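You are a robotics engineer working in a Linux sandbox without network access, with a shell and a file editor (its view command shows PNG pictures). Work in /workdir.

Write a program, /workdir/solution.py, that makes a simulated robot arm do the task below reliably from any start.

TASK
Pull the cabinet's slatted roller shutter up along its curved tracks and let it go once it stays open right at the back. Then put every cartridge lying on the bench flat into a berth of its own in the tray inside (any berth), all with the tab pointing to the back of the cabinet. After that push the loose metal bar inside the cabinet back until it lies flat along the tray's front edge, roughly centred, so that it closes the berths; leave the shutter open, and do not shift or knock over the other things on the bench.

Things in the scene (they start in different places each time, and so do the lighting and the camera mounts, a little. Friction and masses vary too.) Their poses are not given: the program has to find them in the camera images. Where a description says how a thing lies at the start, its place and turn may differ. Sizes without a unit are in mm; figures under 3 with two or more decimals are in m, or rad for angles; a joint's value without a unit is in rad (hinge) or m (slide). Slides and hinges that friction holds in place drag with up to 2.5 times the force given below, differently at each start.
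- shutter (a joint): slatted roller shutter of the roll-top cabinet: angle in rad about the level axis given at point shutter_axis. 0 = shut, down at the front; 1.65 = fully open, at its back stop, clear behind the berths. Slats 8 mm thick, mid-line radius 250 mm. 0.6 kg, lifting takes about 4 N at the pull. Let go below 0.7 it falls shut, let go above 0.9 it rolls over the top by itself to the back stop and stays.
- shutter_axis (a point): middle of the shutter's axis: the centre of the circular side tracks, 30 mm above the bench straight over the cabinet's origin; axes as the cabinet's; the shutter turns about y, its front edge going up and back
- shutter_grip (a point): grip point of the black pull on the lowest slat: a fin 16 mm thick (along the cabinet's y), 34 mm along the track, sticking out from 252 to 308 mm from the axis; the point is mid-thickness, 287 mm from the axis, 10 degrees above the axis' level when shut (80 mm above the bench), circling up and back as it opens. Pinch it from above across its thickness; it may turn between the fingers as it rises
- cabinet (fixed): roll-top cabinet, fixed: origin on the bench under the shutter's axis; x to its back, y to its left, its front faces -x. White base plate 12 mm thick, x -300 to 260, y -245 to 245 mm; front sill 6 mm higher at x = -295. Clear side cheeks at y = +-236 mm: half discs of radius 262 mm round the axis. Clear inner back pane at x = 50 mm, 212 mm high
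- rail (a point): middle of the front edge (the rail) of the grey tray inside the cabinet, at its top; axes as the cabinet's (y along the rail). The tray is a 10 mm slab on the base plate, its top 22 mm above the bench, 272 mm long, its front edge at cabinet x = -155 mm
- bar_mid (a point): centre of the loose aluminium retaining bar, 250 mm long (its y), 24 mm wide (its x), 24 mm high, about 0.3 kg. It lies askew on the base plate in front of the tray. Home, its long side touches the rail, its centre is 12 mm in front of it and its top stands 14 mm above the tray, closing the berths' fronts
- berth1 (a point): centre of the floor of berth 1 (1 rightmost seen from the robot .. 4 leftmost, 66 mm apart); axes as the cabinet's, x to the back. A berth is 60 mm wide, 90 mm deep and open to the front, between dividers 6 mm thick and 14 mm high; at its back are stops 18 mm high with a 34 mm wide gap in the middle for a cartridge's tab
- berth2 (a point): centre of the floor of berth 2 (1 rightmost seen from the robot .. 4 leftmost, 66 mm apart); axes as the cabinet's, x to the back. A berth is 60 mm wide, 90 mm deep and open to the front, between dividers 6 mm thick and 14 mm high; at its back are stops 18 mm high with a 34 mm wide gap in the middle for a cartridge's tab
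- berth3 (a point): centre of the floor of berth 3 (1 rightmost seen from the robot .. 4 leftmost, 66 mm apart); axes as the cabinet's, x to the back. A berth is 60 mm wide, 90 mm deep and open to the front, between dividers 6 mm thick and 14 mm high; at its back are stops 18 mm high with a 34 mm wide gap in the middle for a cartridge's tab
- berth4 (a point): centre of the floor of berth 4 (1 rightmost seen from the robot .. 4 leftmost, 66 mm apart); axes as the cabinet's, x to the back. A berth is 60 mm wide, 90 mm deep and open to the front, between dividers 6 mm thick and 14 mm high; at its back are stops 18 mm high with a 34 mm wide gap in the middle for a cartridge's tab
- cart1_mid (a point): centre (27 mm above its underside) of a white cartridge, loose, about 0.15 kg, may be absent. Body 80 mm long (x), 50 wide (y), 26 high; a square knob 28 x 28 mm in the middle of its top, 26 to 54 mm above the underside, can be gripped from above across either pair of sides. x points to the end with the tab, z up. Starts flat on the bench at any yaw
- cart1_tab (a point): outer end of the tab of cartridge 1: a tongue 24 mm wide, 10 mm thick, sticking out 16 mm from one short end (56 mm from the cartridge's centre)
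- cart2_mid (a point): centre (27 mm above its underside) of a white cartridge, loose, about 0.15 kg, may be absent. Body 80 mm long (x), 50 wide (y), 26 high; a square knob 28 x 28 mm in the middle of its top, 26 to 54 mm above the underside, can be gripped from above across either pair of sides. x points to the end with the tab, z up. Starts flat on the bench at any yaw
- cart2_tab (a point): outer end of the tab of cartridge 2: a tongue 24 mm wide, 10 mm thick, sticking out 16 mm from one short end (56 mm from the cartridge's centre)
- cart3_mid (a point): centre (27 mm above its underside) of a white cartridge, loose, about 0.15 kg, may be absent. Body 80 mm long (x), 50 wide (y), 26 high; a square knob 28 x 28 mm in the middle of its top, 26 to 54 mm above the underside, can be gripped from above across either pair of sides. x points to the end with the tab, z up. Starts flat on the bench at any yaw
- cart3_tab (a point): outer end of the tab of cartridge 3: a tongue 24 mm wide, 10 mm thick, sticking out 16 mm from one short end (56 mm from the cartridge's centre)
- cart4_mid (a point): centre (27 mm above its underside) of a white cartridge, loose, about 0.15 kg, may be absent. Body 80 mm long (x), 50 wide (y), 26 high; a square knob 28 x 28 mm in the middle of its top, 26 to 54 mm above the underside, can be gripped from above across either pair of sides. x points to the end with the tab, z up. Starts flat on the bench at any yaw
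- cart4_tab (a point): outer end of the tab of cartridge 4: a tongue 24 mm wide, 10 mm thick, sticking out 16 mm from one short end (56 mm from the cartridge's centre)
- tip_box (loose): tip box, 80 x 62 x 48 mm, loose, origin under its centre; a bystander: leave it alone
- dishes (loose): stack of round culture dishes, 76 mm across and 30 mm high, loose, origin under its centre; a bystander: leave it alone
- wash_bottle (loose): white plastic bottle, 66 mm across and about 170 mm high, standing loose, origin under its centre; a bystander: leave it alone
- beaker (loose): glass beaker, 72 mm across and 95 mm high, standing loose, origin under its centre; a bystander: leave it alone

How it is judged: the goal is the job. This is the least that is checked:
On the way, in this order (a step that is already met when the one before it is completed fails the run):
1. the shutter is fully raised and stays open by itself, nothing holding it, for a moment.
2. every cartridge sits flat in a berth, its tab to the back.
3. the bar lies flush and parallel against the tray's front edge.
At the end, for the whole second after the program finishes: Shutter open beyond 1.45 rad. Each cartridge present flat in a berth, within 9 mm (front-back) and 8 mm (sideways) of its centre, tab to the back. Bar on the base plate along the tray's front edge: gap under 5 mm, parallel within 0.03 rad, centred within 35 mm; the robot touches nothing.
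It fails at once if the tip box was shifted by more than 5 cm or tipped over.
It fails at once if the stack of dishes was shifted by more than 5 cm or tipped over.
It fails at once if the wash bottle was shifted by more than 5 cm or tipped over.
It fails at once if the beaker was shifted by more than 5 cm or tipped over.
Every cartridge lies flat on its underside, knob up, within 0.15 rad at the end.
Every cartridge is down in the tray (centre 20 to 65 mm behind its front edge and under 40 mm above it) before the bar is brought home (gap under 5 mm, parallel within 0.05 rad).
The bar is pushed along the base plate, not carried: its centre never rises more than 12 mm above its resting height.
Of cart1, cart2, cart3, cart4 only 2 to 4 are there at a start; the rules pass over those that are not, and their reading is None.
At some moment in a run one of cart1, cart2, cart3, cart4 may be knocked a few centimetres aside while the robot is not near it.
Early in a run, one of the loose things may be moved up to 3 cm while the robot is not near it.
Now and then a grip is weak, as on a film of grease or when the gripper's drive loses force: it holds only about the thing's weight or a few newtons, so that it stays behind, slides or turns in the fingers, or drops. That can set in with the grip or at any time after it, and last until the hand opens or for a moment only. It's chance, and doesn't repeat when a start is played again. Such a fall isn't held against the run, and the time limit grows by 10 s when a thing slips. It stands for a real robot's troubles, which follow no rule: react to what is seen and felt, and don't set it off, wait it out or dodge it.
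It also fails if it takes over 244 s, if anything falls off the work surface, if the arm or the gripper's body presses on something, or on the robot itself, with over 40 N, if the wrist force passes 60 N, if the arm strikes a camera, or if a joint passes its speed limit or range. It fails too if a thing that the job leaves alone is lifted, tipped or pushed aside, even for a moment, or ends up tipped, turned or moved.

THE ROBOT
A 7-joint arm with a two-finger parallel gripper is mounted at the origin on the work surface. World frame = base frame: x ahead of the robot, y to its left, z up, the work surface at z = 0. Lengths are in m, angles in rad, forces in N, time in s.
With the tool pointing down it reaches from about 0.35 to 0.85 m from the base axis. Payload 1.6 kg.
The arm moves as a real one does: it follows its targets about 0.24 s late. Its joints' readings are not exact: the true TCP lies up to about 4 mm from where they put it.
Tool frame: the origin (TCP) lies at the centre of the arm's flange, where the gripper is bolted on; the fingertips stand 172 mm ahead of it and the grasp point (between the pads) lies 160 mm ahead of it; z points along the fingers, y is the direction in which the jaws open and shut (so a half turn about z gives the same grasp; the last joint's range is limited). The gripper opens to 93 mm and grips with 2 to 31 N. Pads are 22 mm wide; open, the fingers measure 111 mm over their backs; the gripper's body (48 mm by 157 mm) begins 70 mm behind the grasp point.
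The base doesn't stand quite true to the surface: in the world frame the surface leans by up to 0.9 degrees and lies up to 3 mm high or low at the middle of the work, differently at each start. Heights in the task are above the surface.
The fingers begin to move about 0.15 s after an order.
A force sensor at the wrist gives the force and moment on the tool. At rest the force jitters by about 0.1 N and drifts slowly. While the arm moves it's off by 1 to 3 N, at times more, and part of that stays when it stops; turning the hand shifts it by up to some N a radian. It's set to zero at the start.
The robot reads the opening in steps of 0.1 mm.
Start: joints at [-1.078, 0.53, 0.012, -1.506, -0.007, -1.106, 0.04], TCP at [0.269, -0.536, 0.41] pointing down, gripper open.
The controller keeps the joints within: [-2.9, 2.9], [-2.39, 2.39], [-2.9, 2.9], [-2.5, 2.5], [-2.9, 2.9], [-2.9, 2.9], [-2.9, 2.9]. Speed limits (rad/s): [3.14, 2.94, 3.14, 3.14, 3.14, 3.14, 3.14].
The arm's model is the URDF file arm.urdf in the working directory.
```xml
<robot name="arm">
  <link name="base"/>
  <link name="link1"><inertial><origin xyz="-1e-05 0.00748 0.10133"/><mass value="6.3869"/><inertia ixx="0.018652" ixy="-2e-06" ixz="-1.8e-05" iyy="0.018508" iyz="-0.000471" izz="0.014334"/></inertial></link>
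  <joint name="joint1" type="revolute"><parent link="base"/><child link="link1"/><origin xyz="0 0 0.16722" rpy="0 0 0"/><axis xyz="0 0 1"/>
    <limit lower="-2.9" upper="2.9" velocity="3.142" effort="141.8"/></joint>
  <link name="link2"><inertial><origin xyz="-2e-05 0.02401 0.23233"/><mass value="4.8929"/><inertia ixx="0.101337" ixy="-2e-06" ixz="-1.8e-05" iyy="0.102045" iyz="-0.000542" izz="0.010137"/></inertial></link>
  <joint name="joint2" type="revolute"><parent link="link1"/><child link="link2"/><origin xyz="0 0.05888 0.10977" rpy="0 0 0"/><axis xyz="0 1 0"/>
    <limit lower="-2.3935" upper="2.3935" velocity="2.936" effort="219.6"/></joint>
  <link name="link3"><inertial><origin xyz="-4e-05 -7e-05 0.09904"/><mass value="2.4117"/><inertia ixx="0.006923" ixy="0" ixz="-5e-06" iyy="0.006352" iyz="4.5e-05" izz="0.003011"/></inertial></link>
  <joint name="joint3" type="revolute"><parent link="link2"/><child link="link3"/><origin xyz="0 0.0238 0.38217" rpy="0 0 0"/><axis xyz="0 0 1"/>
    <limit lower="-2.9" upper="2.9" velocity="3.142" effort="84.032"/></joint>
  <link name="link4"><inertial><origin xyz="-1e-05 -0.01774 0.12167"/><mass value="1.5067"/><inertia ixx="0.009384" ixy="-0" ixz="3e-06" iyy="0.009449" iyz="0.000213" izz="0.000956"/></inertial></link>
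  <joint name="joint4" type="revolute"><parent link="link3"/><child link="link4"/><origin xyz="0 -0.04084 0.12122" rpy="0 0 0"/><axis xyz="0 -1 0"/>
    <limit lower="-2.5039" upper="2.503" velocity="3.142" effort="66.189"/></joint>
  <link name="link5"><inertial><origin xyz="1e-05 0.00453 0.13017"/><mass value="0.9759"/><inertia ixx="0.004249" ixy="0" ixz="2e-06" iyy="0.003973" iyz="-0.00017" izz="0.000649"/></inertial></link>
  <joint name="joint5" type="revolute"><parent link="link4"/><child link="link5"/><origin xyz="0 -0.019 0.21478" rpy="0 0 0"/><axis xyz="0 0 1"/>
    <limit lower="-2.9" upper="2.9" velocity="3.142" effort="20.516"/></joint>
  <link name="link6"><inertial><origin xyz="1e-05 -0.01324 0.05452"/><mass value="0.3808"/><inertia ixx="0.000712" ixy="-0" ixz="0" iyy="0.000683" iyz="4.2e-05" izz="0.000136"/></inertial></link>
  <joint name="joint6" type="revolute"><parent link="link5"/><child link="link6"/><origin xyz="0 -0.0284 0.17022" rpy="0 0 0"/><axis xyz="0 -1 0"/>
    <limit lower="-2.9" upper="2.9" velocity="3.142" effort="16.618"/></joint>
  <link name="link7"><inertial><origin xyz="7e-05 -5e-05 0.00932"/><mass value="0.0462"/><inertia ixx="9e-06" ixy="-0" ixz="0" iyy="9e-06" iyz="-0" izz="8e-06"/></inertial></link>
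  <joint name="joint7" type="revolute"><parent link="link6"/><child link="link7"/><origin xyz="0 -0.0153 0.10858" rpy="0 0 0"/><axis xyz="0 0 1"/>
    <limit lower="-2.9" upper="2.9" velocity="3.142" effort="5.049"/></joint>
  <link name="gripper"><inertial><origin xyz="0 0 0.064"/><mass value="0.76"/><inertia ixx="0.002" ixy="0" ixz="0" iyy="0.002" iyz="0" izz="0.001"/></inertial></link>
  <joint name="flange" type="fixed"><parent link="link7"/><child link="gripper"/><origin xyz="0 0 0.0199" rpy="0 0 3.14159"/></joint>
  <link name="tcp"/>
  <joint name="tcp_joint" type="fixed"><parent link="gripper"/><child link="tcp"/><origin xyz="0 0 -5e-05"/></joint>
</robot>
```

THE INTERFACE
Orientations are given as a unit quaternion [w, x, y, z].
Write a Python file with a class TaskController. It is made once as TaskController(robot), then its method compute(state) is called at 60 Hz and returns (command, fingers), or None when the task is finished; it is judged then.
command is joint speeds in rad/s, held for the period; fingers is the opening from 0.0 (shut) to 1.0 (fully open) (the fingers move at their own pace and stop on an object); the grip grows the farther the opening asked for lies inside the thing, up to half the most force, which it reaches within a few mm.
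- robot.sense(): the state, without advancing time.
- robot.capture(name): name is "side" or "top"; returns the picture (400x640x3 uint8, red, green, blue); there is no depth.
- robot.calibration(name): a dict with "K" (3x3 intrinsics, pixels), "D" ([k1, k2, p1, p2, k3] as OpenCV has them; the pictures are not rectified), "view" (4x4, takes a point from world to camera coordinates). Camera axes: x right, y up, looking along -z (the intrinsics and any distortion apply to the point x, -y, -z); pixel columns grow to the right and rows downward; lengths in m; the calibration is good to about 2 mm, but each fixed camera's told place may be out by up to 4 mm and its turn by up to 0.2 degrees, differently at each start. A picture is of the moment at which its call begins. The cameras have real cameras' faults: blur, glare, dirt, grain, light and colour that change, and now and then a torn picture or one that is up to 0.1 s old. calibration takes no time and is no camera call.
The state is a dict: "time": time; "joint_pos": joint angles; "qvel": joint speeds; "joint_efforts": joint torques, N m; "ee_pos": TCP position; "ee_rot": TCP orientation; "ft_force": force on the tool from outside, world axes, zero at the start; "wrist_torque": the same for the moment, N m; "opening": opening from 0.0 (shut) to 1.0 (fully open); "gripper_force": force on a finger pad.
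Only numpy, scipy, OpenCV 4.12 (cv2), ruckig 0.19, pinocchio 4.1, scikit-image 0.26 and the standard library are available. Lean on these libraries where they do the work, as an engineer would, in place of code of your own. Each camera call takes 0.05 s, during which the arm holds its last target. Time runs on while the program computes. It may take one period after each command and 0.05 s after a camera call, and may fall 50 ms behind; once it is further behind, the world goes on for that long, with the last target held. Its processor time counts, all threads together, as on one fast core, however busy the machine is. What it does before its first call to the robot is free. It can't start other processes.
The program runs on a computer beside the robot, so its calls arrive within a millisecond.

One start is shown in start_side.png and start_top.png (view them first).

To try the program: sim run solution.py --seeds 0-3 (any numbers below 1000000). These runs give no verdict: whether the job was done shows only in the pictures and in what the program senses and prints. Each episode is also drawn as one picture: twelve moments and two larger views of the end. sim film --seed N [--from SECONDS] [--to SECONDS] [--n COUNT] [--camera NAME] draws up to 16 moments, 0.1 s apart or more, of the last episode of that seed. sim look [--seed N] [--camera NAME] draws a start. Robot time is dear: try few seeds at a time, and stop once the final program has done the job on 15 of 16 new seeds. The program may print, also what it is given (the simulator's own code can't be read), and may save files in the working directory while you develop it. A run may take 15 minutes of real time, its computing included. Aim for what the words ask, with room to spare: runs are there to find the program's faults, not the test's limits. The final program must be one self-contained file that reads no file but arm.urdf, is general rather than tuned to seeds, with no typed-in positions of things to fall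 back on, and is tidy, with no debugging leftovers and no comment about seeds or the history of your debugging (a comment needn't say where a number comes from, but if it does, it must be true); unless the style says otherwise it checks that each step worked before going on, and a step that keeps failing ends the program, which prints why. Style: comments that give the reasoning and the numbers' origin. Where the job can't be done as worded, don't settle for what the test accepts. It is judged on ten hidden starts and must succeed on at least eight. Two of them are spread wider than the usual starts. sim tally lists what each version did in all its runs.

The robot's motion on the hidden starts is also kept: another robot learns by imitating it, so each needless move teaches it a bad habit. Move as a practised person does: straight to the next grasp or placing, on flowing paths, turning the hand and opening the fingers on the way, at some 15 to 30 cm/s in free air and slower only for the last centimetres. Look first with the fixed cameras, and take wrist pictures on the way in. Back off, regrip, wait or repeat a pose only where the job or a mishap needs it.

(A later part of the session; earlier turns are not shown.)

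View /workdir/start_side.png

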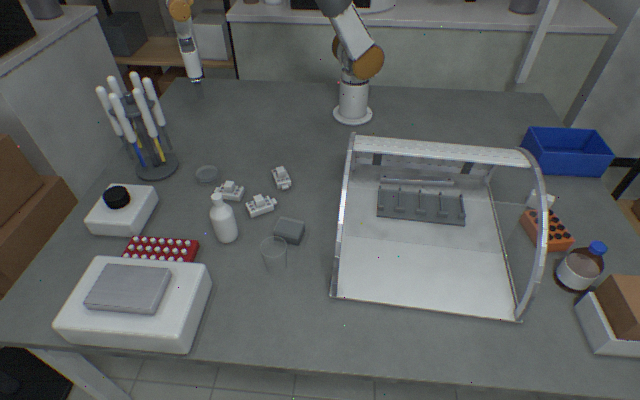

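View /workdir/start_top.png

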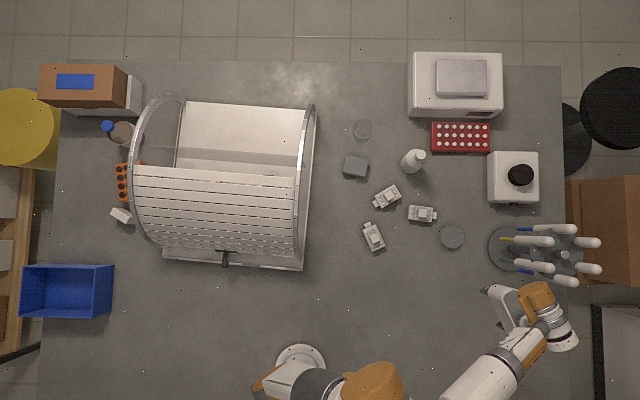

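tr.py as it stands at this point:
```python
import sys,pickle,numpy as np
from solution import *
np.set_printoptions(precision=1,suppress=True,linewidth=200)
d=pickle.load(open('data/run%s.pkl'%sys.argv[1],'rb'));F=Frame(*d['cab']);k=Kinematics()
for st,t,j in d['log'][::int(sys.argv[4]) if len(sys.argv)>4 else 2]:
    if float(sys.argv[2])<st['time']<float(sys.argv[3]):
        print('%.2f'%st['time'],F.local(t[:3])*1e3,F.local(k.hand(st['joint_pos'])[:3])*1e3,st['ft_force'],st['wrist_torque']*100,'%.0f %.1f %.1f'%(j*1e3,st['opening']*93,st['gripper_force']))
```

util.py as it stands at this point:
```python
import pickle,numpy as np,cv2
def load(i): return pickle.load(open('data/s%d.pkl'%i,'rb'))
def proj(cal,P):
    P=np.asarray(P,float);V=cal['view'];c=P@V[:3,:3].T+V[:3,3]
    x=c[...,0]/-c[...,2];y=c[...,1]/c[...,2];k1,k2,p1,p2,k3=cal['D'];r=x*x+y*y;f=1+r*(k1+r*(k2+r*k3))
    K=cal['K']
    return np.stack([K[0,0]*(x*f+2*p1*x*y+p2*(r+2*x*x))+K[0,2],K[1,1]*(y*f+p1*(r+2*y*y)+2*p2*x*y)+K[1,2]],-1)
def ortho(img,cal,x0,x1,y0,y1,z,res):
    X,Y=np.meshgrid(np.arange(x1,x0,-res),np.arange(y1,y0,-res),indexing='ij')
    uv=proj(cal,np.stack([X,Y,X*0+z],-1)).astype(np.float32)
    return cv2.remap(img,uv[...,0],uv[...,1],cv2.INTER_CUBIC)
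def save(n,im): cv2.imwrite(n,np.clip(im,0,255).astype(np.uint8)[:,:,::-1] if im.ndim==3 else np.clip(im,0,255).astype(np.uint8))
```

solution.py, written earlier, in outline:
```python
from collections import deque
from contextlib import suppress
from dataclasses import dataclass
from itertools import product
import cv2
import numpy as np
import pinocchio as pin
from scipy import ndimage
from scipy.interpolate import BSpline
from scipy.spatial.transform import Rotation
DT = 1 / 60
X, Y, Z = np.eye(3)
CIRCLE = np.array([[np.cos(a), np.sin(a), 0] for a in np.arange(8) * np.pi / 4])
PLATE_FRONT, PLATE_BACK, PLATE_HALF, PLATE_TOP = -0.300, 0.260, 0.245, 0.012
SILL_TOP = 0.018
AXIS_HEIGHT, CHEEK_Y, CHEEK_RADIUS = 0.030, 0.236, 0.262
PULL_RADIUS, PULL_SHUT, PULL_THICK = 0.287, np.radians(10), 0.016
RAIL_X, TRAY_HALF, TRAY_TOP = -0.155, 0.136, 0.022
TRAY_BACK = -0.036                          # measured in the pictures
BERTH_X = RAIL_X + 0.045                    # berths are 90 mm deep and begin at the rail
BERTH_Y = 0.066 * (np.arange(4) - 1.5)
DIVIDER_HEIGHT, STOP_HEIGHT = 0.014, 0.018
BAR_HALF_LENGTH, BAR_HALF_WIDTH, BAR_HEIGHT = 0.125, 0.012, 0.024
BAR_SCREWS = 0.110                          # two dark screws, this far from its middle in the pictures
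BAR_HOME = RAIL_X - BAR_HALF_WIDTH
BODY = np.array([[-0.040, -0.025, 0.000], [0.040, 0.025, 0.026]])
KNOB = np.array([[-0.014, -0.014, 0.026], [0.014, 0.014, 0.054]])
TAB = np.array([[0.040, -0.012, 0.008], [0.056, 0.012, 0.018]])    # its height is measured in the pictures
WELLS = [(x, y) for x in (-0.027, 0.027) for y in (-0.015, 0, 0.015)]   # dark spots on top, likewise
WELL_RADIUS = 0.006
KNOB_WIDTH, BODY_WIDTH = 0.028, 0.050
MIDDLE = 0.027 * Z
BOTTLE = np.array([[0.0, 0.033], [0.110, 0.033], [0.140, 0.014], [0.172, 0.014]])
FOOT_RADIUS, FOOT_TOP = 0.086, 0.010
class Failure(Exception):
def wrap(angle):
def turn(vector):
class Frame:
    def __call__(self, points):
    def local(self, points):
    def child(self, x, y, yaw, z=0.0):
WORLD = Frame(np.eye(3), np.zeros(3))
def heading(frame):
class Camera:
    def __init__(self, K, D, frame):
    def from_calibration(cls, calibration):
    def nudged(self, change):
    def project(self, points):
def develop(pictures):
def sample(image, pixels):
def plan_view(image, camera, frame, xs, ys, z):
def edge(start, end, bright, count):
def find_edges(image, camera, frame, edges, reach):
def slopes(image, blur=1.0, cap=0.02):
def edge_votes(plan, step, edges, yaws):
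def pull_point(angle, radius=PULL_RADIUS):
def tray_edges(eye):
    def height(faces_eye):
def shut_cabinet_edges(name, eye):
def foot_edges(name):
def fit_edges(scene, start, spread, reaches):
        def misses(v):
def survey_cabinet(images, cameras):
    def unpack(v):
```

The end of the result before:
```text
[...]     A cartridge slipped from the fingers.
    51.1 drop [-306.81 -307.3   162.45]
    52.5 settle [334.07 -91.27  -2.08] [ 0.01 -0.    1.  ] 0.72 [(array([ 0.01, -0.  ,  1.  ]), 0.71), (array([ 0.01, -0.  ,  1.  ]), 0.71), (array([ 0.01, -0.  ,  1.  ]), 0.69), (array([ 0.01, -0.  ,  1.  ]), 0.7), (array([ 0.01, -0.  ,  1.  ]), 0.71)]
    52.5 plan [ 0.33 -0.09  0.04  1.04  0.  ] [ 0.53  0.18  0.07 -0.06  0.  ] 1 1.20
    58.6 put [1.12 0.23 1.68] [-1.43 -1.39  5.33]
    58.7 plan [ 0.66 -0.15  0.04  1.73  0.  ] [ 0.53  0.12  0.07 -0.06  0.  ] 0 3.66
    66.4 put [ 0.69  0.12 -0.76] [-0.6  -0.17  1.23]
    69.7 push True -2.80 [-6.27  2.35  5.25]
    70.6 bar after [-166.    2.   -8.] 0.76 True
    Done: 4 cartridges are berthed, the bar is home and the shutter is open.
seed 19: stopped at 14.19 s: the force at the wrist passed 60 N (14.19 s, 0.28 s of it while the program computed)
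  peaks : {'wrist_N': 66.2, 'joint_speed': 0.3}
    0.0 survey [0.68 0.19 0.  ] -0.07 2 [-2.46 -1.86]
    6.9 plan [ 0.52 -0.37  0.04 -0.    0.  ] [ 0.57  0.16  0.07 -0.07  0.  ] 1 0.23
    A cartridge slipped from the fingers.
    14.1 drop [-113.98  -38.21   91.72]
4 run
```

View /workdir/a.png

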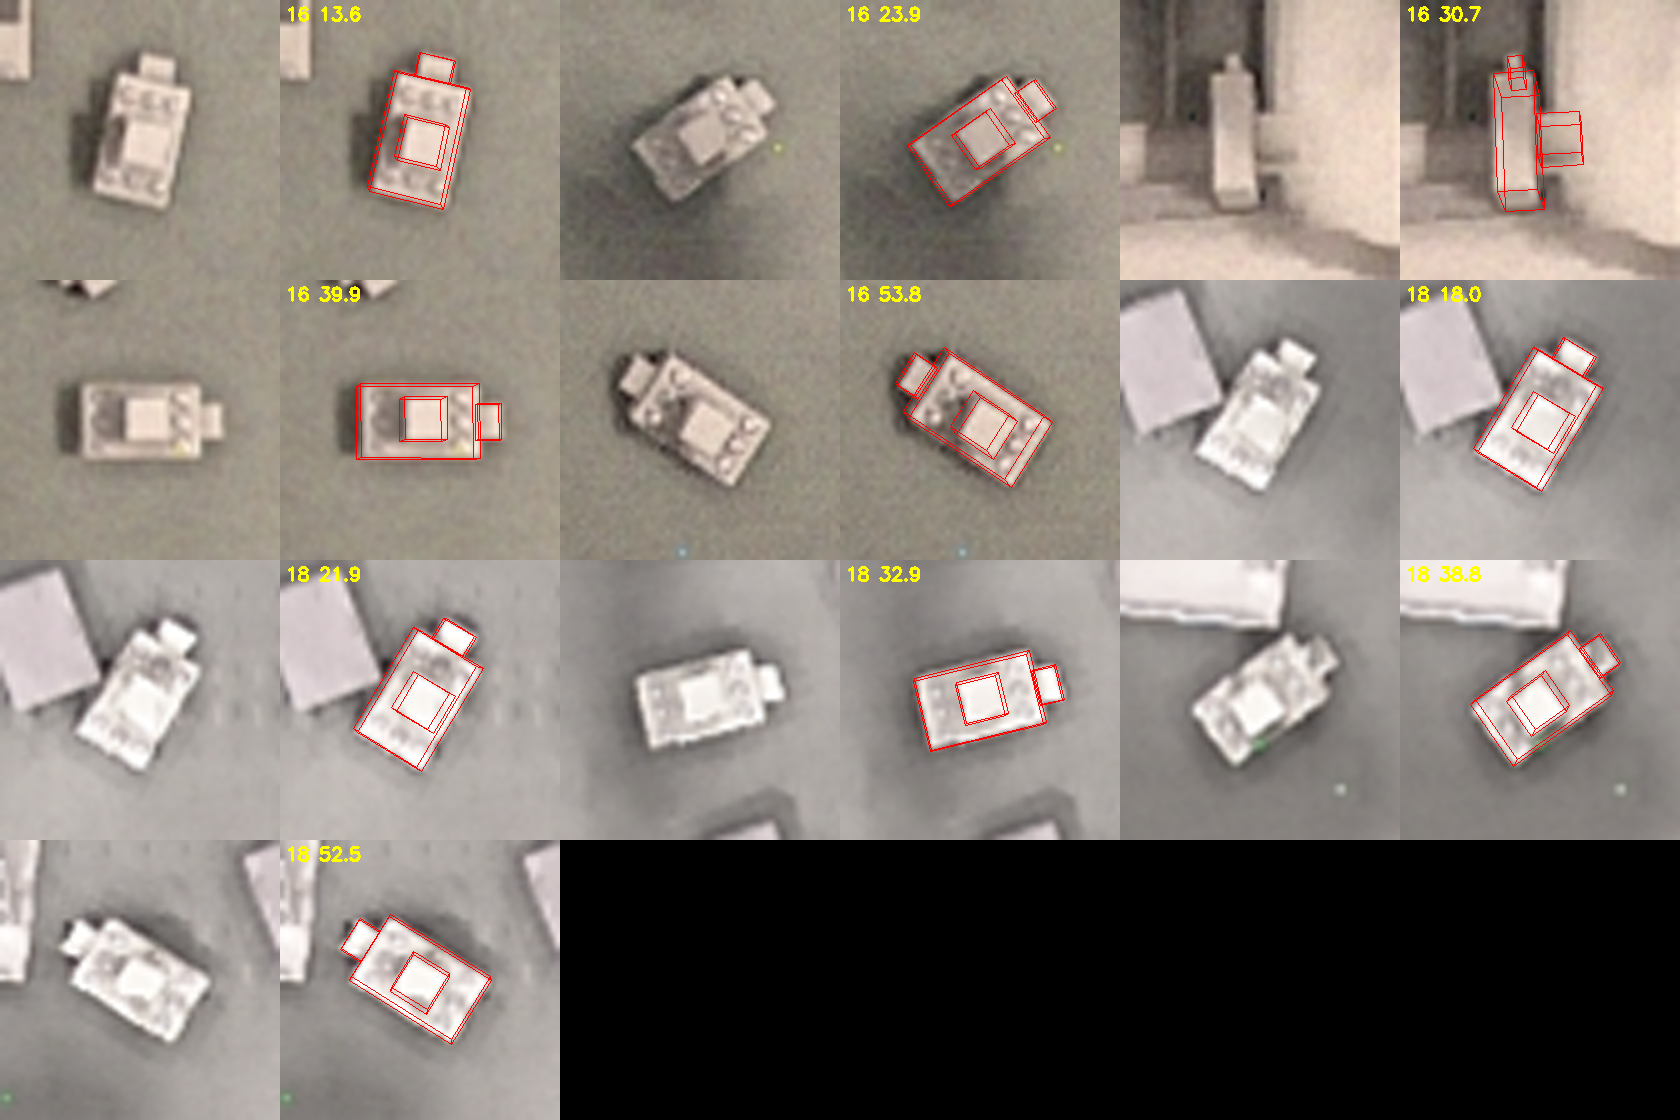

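```bash
cd /workdir; python3 tr.py 19 13.85 14.3 1; python3 - <<'E'
from util import *
from solution import *
d=pickle.load(open('data/run17.pkl','rb'));A=[p for t,n,p in d['pics'] if n=='top' and t>19];print([round(t,1) for t,n,p in d['pics'] if n=='top' and t>19])
d=pickle.load(open('data/run10.pkl','rb'));F=Frame(*d['cab']);k=d['cams']['top'];c=Camera(k[0],k[1],Frame(k[2],k[3]))
B=[(t,p,find_shutter(develop([p]),c,F)) for t,n,p in d['pics'] if n=='top' and t>9];print([(round(t,1),round(float(a),2)) for t,p,a in B])
B=[p for t,p,a in B if a<1.5]
d=pickle.load(open('data/run18.pkl','rb'));C=[p for t,n,p in d['pics'] if n=='top' and 7<t<8]
r=lambda im:cv2.resize(im[90:330,80:380],None,fx=3,fy=3,interpolation=cv2.INTER_CUBIC)
save('b.png',np.vstack([np.hstack([r(A[0]),r(A[-1])]),np.hstack([r(B[0]),r(C[-1])])]))
E
```

View /workdir/b.png

```text
13.86 [-112.1  -35.9   94. ] [-136.3  -51.9  127.2] [ 0.8  0.6 -1.4] [ 3.3 -8.1 -0.5] 0 27.9 15.5
13.88 [-112.1  -36.    91.6] [-133.4  -50.2  125.3] [ 0.6  0.8 -2.2] [ 3.5 -7.9 -0.4] 0 27.9 15.5
13.89 [-112.1  -36.    89.3] [-130.7  -48.6  123.3] [ 0.5  0.7 -3.1] [ 3.7 -8.4 -0.6] 0 27.9 15.5
13.91 [-112.1  -36.    87.2] [-128.2  -47.2  121.2] [ 1.3  0.7 -2.2] [ 4.3 -8.3  0.6] 0 27.9 15.5
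13.93 [-112.1  -36.    85.4] [-126.   -45.8  119.1] [ 1.   1.1 -0.9] [ 2.8 -7.6 -0.5] 0 29.0 0.0
13.94 [-112.1  -36.    83.6] [-124.1  -44.7  117. ] [ 1.2  1.7 -0.7] [ 2.2 -4.3 -0.6] 0 30.5 0.0
13.96 [-112.1  -36.    82.1] [-122.5  -43.7  114.9] [ 0.7  1.  -0.5] [ 2.2 -4.3 -0.3] 0 31.5 0.0
13.97 [-112.   -36.    80.6] [-120.9  -42.7  112.7] [ 0.4  0.6 -0.8] [ 1.4 -4.3  0.6] 0 32.3 0.0
13.99 [-112.   -36.    79.3] [-119.5  -41.9  110.5] [ 0.8  0.6 -0. ] [ 1.8 -4.2 -0.6] 0 32.8 0.0
14.01 [-112.   -36.    78.1] [-118.3  -41.2  108.4] [ 0.1 -0.1 -0.4] [ 1.8 -4.8 -0.1] 0 33.1 0.0
14.03 [-112.   -36.    77.1] [-117.3  -40.6  106.2] [-0.   0.1 -0.3] [ 0.9 -4.   0.1] 0 33.4 0.0
14.04 [-112.   -36.    76.1] [-116.4  -40.   104. ] [ 0.9  0.6 -0.6] [ 1.7 -4.1 -0.8] 0 33.6 0.0
14.06 [-112.   -36.    75.2] [-115.7  -39.6  101.8] [ 1.3  0.9 -0.6] [ 1.  -3.6 -0.5] 0 33.7 0.0
14.07 [-112.   -36.    74.3] [-115.2  -39.2   99.7] [ 1.   0.4 -0.7] [ 0.9 -2.9 -0.4] 0 33.8 0.0
14.09 [-112.   -36.    73.6] [-114.8  -38.9   97.6] [ 0.9  0.8 -0.4] [ 1.  -2.4 -0.5] 0 32.8 0.0
14.11 [-112.   -36.    72.9] [-114.4  -38.6   95.6] [-0.3  0.7 -0.5] [ 0.6 -2.6 -0.2] 0 30.5 0.0
14.12 [-112.   -36.    72.3] [-114.2  -38.4   93.6] [-0.4  0.6 -0.4] [ 1.1 -1.7  0.2] 0 27.4 0.0
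14.14 [-114.2  -38.1  141.7] [-114.   -38.2   91.7] [ 0.1  0.4 -0.6] [ 0.  -0.9  0.4] 48 23.8 0.0
14.16 [-114.2  -38.1  141.7] [-113.6  -37.1   90.7] [-12.5  17.1  65.2] [384.6 271.5  26.5] 48 19.9 33.0
[20.8, 20.8, 20.8, 20.8]
[(10.5, 1.15), (10.5, 1.15), (10.5, 1.15), (14.2, 1.65), (14.2, 1.13), (17.7, 1.65), (17.7, 1.65), (21.5, 0.95), (21.5, 0.95), (25.2, 1.65), (25.2, 1.65), (29.1, 1.65), (29.1, 1.65), (31.0, 0.0), (31.0, 1.65), (33.4, 1.65), (33.4, 1.65), (33.4, 1.65)]
```

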